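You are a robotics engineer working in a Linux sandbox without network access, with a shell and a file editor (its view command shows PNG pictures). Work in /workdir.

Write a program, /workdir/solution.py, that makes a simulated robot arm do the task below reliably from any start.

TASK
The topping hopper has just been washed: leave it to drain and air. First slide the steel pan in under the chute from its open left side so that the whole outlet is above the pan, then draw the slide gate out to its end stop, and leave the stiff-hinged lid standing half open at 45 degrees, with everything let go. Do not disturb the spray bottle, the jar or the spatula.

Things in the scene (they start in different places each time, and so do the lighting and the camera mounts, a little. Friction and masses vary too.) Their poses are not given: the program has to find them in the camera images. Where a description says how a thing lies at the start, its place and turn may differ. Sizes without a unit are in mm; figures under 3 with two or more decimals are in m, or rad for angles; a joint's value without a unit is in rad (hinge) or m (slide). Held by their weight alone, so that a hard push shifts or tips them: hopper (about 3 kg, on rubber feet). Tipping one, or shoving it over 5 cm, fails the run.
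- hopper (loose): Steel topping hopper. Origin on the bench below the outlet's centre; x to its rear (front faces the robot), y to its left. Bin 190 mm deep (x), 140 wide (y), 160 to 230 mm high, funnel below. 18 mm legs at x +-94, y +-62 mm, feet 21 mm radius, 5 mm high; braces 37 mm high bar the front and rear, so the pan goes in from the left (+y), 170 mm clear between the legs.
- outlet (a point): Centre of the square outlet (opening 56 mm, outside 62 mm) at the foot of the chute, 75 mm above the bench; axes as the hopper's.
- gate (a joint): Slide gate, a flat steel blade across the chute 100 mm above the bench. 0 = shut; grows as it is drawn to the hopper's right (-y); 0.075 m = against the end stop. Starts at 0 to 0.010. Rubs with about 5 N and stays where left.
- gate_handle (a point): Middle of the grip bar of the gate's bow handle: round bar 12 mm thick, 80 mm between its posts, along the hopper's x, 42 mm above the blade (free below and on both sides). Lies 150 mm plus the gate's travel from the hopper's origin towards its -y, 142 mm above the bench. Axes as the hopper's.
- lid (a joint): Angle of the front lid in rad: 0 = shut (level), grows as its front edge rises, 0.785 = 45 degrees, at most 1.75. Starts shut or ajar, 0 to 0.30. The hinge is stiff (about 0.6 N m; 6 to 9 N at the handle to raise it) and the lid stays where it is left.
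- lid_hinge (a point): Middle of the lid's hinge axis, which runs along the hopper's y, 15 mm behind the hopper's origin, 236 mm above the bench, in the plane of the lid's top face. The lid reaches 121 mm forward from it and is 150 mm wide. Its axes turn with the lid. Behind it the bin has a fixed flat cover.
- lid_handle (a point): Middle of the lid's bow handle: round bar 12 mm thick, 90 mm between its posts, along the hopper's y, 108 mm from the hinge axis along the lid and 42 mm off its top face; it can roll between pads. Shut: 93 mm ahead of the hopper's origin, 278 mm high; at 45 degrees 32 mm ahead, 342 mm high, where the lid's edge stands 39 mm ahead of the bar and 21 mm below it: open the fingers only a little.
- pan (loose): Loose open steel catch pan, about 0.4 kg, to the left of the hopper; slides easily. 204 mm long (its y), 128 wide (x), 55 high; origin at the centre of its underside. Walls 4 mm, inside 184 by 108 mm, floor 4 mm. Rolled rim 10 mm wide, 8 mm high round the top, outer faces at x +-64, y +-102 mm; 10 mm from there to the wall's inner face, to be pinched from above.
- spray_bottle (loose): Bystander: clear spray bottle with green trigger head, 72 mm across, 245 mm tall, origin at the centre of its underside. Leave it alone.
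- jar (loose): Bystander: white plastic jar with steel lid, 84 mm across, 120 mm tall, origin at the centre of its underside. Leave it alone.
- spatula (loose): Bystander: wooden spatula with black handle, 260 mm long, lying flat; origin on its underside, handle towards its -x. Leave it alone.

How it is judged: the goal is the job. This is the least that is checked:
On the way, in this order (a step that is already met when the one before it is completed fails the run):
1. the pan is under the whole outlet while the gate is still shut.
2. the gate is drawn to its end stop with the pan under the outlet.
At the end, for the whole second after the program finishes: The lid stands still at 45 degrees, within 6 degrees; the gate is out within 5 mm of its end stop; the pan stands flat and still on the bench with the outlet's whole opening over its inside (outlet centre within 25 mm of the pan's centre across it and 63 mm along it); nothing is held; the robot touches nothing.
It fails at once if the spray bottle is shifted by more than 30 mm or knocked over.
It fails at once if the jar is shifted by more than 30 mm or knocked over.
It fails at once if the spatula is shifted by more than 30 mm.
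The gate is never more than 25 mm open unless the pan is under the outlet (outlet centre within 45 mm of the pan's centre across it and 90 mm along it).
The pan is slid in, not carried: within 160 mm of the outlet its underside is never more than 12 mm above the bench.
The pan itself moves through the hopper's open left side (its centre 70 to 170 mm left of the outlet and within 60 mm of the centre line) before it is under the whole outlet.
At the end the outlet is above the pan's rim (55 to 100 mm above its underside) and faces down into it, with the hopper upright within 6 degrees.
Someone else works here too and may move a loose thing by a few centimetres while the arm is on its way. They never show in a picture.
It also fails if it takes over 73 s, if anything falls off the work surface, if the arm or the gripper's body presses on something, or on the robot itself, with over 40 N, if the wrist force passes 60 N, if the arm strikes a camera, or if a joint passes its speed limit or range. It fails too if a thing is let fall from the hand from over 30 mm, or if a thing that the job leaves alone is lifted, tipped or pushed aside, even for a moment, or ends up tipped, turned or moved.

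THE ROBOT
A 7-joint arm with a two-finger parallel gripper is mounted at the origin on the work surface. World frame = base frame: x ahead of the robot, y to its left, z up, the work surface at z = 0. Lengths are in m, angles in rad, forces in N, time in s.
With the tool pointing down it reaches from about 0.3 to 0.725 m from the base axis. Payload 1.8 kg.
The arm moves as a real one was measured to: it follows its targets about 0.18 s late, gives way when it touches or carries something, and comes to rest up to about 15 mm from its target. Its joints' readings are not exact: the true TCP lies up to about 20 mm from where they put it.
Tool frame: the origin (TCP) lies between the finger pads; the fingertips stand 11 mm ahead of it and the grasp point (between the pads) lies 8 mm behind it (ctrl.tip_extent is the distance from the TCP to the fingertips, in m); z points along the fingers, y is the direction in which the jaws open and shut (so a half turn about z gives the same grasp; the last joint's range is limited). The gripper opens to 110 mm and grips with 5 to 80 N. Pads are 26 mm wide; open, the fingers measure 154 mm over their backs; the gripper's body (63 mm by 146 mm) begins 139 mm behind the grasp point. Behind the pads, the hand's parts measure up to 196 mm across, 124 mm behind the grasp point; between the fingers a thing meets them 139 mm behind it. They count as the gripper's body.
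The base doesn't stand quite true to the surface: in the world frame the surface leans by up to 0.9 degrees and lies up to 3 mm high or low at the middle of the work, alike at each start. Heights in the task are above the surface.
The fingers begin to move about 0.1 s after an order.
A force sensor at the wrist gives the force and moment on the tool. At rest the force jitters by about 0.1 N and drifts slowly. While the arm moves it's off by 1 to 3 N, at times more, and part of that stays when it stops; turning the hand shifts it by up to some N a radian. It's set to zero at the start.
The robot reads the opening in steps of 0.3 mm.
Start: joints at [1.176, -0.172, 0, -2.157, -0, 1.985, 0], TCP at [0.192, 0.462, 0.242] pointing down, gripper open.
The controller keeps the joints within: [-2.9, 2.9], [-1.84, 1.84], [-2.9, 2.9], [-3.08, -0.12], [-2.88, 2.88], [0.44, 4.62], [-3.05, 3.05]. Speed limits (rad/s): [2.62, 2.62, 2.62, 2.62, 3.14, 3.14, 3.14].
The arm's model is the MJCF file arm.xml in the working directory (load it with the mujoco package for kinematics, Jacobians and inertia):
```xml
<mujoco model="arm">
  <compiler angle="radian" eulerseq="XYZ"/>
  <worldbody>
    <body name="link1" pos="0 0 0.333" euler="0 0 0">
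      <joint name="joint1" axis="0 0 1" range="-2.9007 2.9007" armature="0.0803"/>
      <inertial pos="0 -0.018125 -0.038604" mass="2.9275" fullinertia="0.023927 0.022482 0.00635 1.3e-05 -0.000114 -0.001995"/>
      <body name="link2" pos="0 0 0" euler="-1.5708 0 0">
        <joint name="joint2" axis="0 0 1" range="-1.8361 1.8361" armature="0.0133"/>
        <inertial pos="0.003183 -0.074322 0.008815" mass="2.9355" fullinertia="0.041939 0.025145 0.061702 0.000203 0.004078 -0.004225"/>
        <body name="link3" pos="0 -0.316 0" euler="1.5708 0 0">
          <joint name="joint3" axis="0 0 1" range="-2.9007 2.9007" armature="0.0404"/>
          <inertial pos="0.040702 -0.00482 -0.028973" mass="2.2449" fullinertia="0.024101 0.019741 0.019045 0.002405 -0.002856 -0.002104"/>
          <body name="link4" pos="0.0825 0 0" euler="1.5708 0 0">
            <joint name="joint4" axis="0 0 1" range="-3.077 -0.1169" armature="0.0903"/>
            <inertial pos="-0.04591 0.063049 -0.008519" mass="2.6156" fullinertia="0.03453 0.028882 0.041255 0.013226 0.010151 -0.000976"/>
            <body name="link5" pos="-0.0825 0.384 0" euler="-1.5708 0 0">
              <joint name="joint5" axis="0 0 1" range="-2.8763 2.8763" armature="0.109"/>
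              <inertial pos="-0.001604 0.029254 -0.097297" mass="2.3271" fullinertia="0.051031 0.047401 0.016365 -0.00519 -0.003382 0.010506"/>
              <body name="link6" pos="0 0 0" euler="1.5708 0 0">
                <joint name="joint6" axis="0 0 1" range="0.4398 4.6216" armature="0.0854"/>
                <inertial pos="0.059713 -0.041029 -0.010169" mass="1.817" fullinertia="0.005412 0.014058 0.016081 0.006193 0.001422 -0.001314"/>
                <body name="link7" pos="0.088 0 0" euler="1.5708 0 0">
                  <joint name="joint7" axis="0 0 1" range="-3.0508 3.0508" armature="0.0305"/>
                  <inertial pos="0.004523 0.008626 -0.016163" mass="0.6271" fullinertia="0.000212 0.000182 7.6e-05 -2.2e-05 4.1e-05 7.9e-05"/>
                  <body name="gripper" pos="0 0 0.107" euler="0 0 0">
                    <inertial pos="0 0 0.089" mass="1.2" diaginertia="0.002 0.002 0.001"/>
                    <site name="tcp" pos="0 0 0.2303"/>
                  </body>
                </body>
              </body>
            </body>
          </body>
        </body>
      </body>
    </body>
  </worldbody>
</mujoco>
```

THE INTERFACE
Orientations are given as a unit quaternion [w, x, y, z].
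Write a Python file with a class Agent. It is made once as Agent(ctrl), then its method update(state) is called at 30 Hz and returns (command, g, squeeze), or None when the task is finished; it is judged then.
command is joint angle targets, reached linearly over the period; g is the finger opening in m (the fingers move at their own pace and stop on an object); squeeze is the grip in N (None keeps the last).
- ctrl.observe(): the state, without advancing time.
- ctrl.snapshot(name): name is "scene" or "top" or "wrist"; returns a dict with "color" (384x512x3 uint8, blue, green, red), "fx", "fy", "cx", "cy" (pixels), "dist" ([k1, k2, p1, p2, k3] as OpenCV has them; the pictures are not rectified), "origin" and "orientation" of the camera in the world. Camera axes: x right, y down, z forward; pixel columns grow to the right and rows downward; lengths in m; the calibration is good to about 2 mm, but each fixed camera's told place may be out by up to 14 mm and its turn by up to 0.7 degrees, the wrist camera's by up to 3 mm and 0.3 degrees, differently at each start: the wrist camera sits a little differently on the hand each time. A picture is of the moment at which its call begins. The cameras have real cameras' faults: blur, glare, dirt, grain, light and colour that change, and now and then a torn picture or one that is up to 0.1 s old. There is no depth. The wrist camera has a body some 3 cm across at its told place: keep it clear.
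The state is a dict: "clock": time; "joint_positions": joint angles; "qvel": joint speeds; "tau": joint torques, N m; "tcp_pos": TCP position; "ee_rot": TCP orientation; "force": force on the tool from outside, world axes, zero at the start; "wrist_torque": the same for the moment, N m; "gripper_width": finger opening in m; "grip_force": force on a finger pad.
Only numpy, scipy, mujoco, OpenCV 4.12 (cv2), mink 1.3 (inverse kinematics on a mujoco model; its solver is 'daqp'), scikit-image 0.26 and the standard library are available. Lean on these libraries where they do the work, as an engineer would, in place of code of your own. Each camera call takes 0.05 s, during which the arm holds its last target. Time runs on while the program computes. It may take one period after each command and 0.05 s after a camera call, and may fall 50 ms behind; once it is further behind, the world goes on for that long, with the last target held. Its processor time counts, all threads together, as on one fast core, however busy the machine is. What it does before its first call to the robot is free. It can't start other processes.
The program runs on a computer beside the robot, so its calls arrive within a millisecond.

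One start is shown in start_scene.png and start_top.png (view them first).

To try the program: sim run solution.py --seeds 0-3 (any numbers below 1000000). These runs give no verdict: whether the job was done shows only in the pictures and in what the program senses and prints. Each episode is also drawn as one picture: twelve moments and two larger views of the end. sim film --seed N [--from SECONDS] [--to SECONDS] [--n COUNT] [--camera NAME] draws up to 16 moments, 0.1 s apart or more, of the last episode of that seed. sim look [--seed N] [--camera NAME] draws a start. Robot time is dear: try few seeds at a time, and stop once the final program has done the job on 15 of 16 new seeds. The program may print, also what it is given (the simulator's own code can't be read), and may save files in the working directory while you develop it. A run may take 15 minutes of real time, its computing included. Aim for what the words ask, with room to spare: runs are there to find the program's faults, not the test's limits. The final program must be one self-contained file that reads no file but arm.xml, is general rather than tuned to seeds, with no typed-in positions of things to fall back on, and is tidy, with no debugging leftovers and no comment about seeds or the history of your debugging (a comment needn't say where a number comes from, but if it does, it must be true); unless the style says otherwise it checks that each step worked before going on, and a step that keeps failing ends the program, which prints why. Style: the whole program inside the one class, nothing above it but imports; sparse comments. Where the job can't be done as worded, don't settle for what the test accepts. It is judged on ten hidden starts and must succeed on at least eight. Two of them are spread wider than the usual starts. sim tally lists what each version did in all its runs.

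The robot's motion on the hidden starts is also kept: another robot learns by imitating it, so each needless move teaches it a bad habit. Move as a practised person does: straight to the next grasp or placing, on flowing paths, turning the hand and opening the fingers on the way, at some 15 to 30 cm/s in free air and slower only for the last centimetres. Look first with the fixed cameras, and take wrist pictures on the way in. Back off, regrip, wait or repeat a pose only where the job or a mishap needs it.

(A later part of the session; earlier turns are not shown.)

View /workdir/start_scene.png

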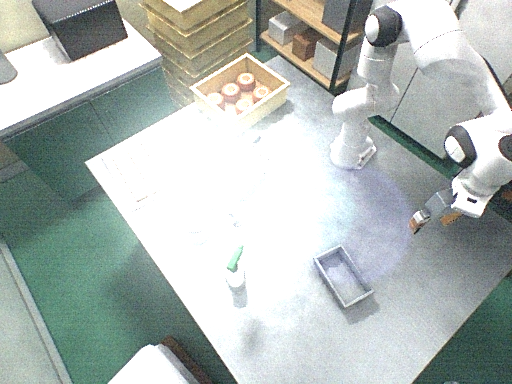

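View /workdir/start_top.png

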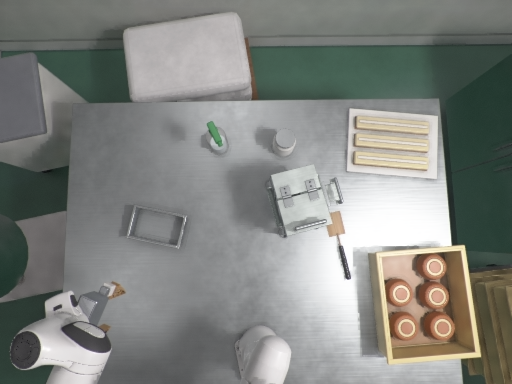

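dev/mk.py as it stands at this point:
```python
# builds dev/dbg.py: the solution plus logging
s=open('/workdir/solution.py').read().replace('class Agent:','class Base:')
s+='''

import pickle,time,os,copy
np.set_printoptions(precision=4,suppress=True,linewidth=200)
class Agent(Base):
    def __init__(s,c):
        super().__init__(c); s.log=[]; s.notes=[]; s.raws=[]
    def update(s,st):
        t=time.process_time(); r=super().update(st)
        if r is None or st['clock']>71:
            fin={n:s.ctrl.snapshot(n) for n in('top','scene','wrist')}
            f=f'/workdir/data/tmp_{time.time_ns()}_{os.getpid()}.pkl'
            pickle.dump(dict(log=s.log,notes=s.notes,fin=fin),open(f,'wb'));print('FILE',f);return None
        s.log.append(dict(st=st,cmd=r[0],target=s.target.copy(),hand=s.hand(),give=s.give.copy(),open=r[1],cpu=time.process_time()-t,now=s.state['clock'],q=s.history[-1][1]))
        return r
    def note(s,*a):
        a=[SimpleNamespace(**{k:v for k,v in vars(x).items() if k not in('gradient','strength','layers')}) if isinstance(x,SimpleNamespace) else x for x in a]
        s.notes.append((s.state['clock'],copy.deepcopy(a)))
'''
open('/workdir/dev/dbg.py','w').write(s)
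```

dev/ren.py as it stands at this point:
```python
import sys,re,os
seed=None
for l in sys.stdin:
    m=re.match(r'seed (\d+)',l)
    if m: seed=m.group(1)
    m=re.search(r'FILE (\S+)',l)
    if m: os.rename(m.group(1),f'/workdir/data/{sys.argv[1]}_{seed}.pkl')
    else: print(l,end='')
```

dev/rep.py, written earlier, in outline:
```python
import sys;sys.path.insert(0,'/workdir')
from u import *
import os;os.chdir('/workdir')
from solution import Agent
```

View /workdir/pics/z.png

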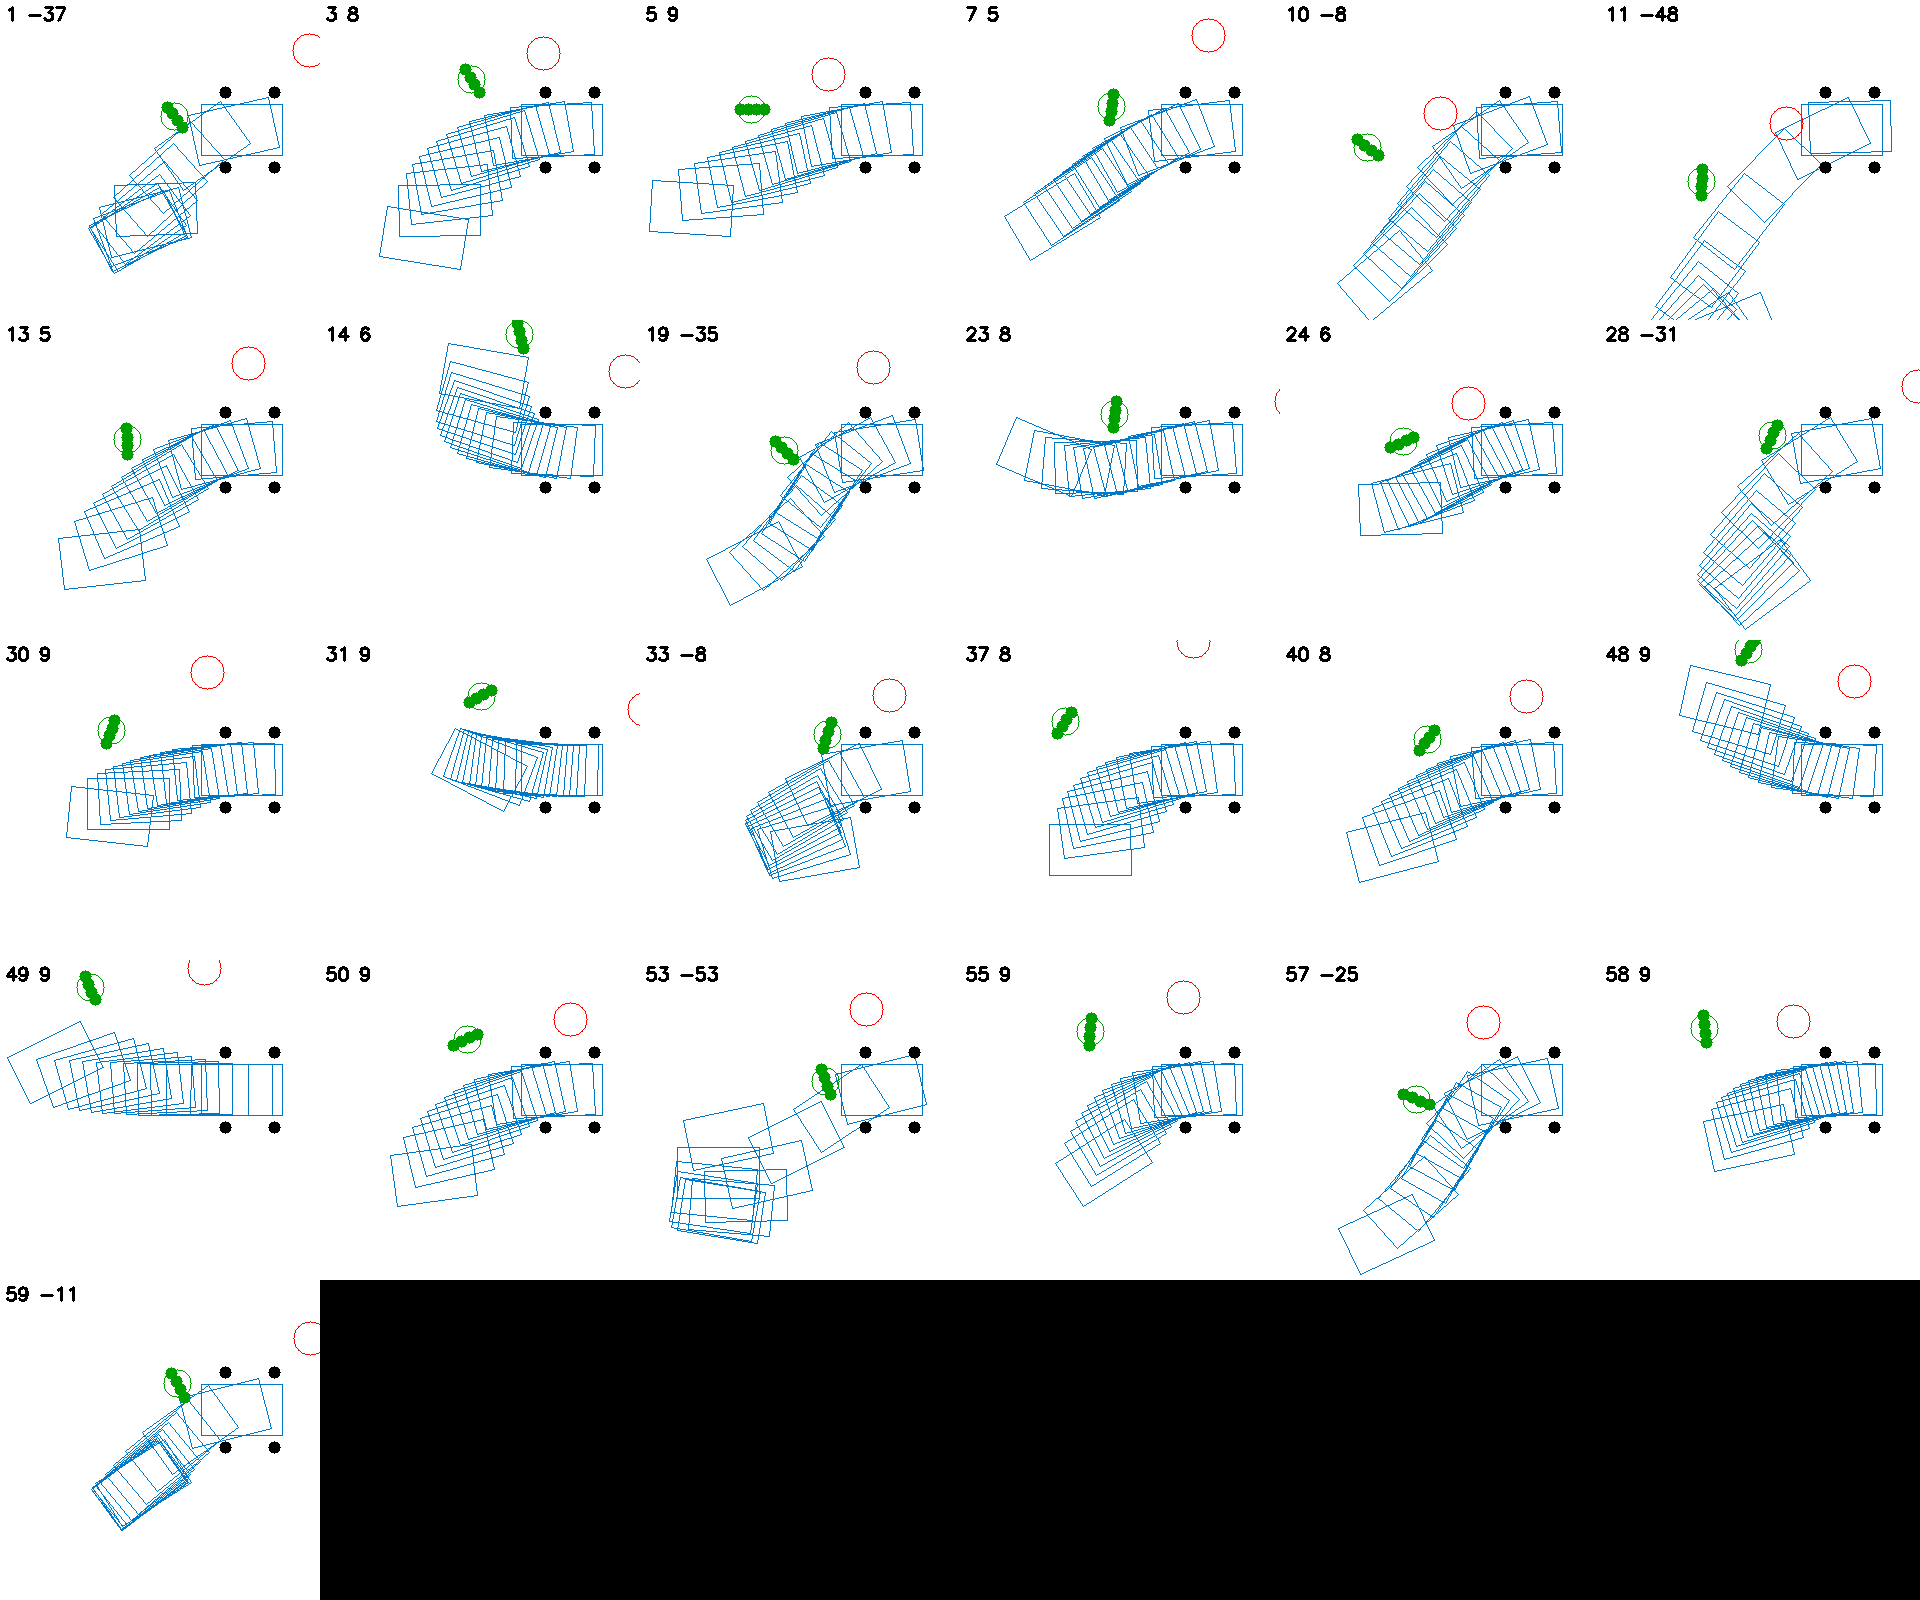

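```bash
cd /workdir; cat > dev/go.sh <<'E'
cd /workdir; python dev/mk.py; sim run dev/dbg.py --seeds $1 | python dev/ren.py run
E
sh dev/go.sh 4; cd dev; python rep.py 4 4
```

View /workdir/pics/z.png

```text
seed 4: ran (3.34 s, 0.72 s of it while the program computed)
  peaks (forces smoothed over 0.04 s; joint_speed as a share of its limit): {'wrist_N': 51.05, 'joint_speed': 0.6}
  printed:
    place_pan: the hand met unexpected resistance
    Stopped: the hand met unexpected resistance
seed 4 drawn, picture: /workdir/pics/film_64_4.png
1 run
1.14 sight wrist pan m0.27 v0.26 [ 564.2  383.7  -23.5    0.7   -3.  -270.     0.     0. ] [ 49.8   1.3 -23.5   0.7  -3.  -43.    0.    0. ]
1.39 sight wrist pan m0.32 v0.45 [ 545.7  382.5   -6.9   19.2   18.7 -235.     0.     0. ] [-18.5  -1.3  16.5  18.5  21.8  35.    0.    0. ]
1.64 sight wrist pan m0.32 v0.32 [ 568.2  390.4  -57.3   -1.9  -13.4 -221.1    0.     0. ] [  3.9   6.7 -33.8  -2.6 -10.4  48.9   0.    0. ]
1.89 sight wrist pan m0.18 v0.15 [ 554.1  418.7  -13.3    0.9    6.7 -182.     0.     0. ] [-10.1  35.   10.2   0.2   9.7  88.    0.    0. ]
0.86 [192.5 461.9 251. ] err [-13.   -3.    1.2  16.5  -3.8  -7.3] v 0 F [ 0.  -0.   0.1] give [0. 0. 0.] w 110.6
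0.99 [198.8 462.  251.3] err [-13.2  -4.5   2.1  15.2  -4.7  -6.2] v 129 F [-4.8 -2.9 -1.3] give [0. 0. 0.] w 96.2
1.18 [256.  471.2 248. ] err [ 1.2 -5.1  3.8  4.2 -6.4 -7.1] v 384 F [-0.2  1.7  1.3] give [0. 0. 0.] w 48.3
1.31 [303.6 474.5 226.9] err [ -4.1 -13.2  -6.1 -16.9   9.4  -6.3] v 417 F [0.4 3.1 1.7] give [0. 0. 0.] w 46.2
1.49 [354.  454.2 164.2] err [ -26.8  -47.   -51.8 -103.9   78.2   -6.9] v 468 F [ 3.9  3.4 -2.7] give [0. 0. 0.] w 45.9
1.68 [366.7 413.   86.6] err [ -77.7  -97.8 -113.8 -234.3  195.2   -6.3] v 473 F [-0.3 -0.8 -1.6] give [0. 0. 0.] w 45.9
1.81 [367.5 392.5  43.5] err [-117.7 -123.  -144.3 -288.1  258.4  -14. ] v 323 F [1.5 3.8 1.6] give [0. 0. 0.] w 45.9
```

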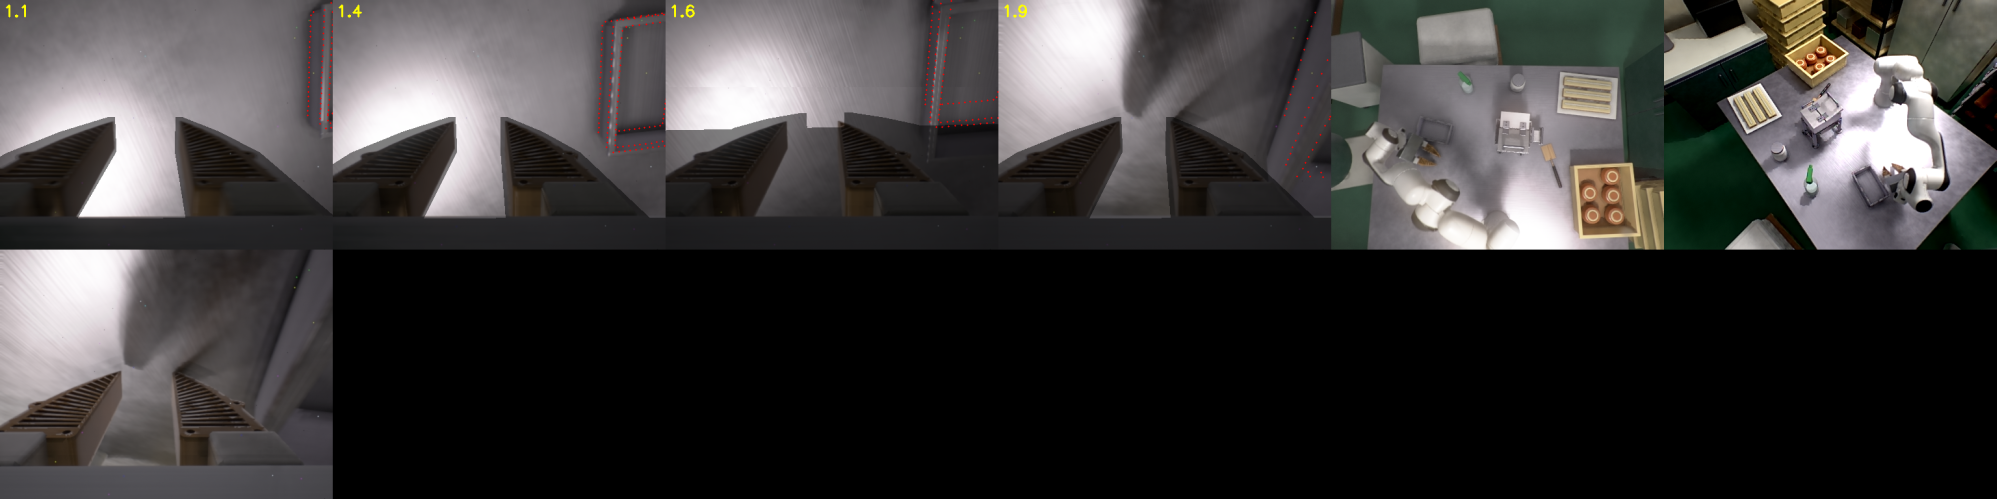

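```bash
cd /workdir/dev; python - <<'E'
from rep import *
import mujoco
np.set_printoptions(precision=3)
for l in load('run_4')['log'][::2]:
    a.data.qpos[:]=l['q'];mujoco.mj_kinematics(a.model,a.data)
    print('%.2f'%l['now'],l['target'],a.data.site('tcp').xpos,l['q'],l['cmd']-l['q'],'%.3f'%l['cpu'])
E
```

```text
0.10 [ 0.193  0.462  0.251  0.001 -0.     1.176] [0.193 0.462 0.243] [ 1.175 -0.17  -0.001 -2.153 -0.     1.984 -0.002] [-0.006  0.038 -0.006  0.041 -0.003 -0.018 -0.021] 0.769
0.89 [ 0.212  0.466  0.249 -0.023  0.005  1.187] [0.212 0.466 0.241] [ 1.162 -0.112 -0.014 -2.088 -0.007  1.953 -0.037] [-0.024  0.137 -0.021  0.152 -0.02  -0.069 -0.067] 0.003
0.96 [ 0.224  0.469  0.248 -0.039  0.009  1.194] [0.224 0.469 0.24 ] [ 1.151 -0.074 -0.021 -2.045 -0.011  1.933 -0.059] [-0.031  0.175 -0.024  0.197 -0.023 -0.089 -0.082] 0.000
1.02 [ 0.239  0.473  0.246 -0.058  0.013  1.203] [0.239 0.472 0.239] [ 1.138 -0.024 -0.028 -1.988 -0.016  1.905 -0.087] [-0.038  0.212 -0.024  0.241 -0.023 -0.105 -0.093] 0.000
1.14 [ 0.281  0.482  0.239 -0.099  0.023  1.214] [0.28  0.481 0.231] [ 1.106  0.103 -0.049 -1.842 -0.025  1.847 -0.149] [-0.044  0.272 -0.029  0.303 -0.018 -0.116 -0.104] 0.040
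1.21 [ 0.308  0.488  0.233 -0.123  0.029  1.219] [0.307 0.487 0.225] [ 1.08   0.189 -0.056 -1.741 -0.029  1.809 -0.186] [-0.052  0.285 -0.012  0.343 -0.017 -0.136 -0.096] 0.000
1.27 [ 0.335  0.493  0.227 -0.147  0.036  1.223] [0.335 0.492 0.219] [ 1.052  0.279 -0.06  -1.63  -0.034  1.766 -0.22 ] [-0.052  0.292 -0.005  0.376 -0.019 -0.152 -0.091] 0.002
1.39 [ 0.381  0.501  0.216 -0.189  0.047  1.232] [0.38  0.5   0.208] [ 1.011  0.443 -0.069 -1.413 -0.042  1.674 -0.278] [-0.043  0.302 -0.006  0.438 -0.018 -0.165 -0.086] 0.036
1.46 [ 0.405  0.505  0.21  -0.212  0.054  1.238] [0.401 0.503 0.203] [ 0.987  0.532 -0.067 -1.286 -0.048  1.617 -0.304] [-0.045  0.281  0.019  0.461 -0.025 -0.172 -0.069] 0.001
1.52 [ 0.428  0.509  0.205 -0.236  0.061  1.246] [0.419 0.506 0.199] [ 0.969  0.617 -0.067 -1.159 -0.054  1.559 -0.327] [-0.035  0.275  0.012  0.489 -0.023 -0.177 -0.066] 0.001
1.64 [ 0.465  0.513  0.195 -0.278  0.073  1.261] [0.442 0.511 0.195] [ 0.948  0.756 -0.069 -0.938 -0.059  1.458 -0.359] [-0.022  0.254  0.003  0.534 -0.018 -0.172 -0.059] 0.036
1.71 [ 0.485  0.515  0.188 -0.301  0.08   1.271] [0.454 0.513 0.192] [ 0.936  0.834 -0.072 -0.811 -0.061  1.406 -0.377] [-0.034  0.264 -0.006  0.579 -0.019 -0.156 -0.074] 0.001
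1.77 [ 0.504  0.517  0.18  -0.324  0.087  1.281] [0.473 0.508 0.181] [ 0.918  0.923 -0.08  -0.684 -0.069  1.365 -0.413] [-0.048  0.285 -0.016  0.547 -0.026 -0.139 -0.106] 0.002
```

```bash
cd /workdir/dev; python - <<'E'
from rep import *
import mujoco
np.set_printoptions(precision=2)
for l in load('run_4')['log'][::2]:
    st=l['st'];a.data.qpos[:]=st['joint_positions'];a.data.qvel[:]=0;mujoco.mj_forward(a.model,a.data)
    print('%.2f'%st['clock'],st['joint_positions']-l['q'],l['cmd']-st['joint_positions'],st['qvel'],st['tau']-a.data.qfrc_bias)
E
```

```text
0.00 [ 0. -0.  0. -0.  0.  0.  0.] [-0.01  0.04 -0.01  0.04 -0.   -0.02 -0.02] [-0. -0. -0.  0.  0. -0. -0.] [-0.06  0.22 -0.09 -0.28  0.01 -0.1   0.12]
0.89 [ 0.01 -0.06  0.01 -0.07  0.01  0.03  0.04] [-0.04  0.2  -0.04  0.22 -0.03 -0.1  -0.1 ] [-0. -0.  0. -0.  0.  0.  0.] [-0.37  0.79 -0.42  0.13 -0.07 -0.16  0.01]
0.96 [ 0.02 -0.09  0.02 -0.11  0.01  0.05  0.06] [-0.05  0.27 -0.04  0.3  -0.03 -0.14 -0.14] [-0.04  0.23 -0.09  0.3  -0.07 -0.21 -0.21] [-5.52  7.11 -5.72  4.12 -1.41 -0.51 -0.75]
1.02 [ 0.03 -0.11  0.02 -0.13  0.01  0.05  0.06] [-0.07  0.33 -0.04  0.37 -0.03 -0.16 -0.15] [-0.18  0.64 -0.18  0.79 -0.13 -0.43 -0.43] [-4.52  6.97 -4.56  2.3  -1.08 -0.29 -0.63]
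1.09 [ 0.05 -0.19  0.02 -0.21  0.01  0.08  0.09] [-0.09  0.46 -0.05  0.51 -0.03 -0.2  -0.19] [-0.27  0.94 -0.21  1.1  -0.12 -0.49 -0.54] [-2.67  6.36 -2.58  0.7  -0.93 -0.49 -0.6 ]
1.21 [ 0.04 -0.15  0.01 -0.17  0.    0.06  0.06] [-0.09  0.43 -0.02  0.51 -0.02 -0.2  -0.16] [-0.29  1.16 -0.18  1.23 -0.03 -0.43 -0.53] [ 1.05  3.    1.04 -0.32 -0.73 -0.64 -0.62]
1.27 [ 0.04 -0.15  0.   -0.19  0.01  0.07  0.06] [-0.09  0.45 -0.01  0.57 -0.02 -0.22 -0.15] [-0.37  1.32 -0.15  1.27 -0.05 -0.64 -0.6 ] [-1.93  7.59 -1.35 -3.09 -1.01 -1.43 -0.56]
1.34 [ 0.06 -0.23  0.   -0.33  0.01  0.11  0.07] [-0.1   0.53 -0.01  0.76 -0.03 -0.28 -0.16] [-0.43  1.42 -0.09  1.26 -0.05 -0.73 -0.58] [-0.36  5.97 -0.   -2.48 -0.91 -1.21 -0.55]
1.46 [ 0.03 -0.15 -0.   -0.31  0.01  0.08  0.04] [-0.07  0.43  0.02  0.77 -0.03 -0.26 -0.11] [-0.37  1.47 -0.02  1.19 -0.04 -0.54 -0.43] [ 2.84  1.42  2.34  0.66 -0.58 -0.29 -0.58]
1.52 [ 0.02 -0.13 -0.   -0.36  0.01  0.09  0.03] [-0.06  0.41  0.02  0.85 -0.03 -0.27 -0.1 ] [-0.34  1.5   0.    1.17 -0.08 -0.91 -0.44] [ 1.65  4.73  2.55 -2.15 -0.82 -1.57 -0.48]
1.59 [ 0.03 -0.17 -0.   -0.5   0.01  0.13  0.04] [-0.05  0.42  0.01  1.04 -0.03 -0.3  -0.1 ] [-0.28  1.52 -0.    1.12 -0.08 -0.95 -0.38] [ 1.77  4.    2.52 -1.38 -0.74 -1.11 -0.5 ]
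1.71 [ 0.01 -0.08  0.   -0.5   0.01  0.08  0.02] [-0.04  0.34 -0.01  1.08 -0.02 -0.24 -0.1 ] [-0.17  1.34  0.    1.11 -0.05 -0.57 -0.22] [  2.79 -11.48   2.37   7.52  -0.57   0.21  -0.5 ]
1.77 [ 0.02 -0.08  0.01 -0.55  0.01  0.08  0.04] [-0.07  0.36 -0.02  1.1  -0.04 -0.21 -0.15] [-0.13  1.21 -0.    1.1  -0.01 -0.85 -0.22] [ 0.44 -4.32  0.32  3.32 -0.84 -0.69 -0.59]
```

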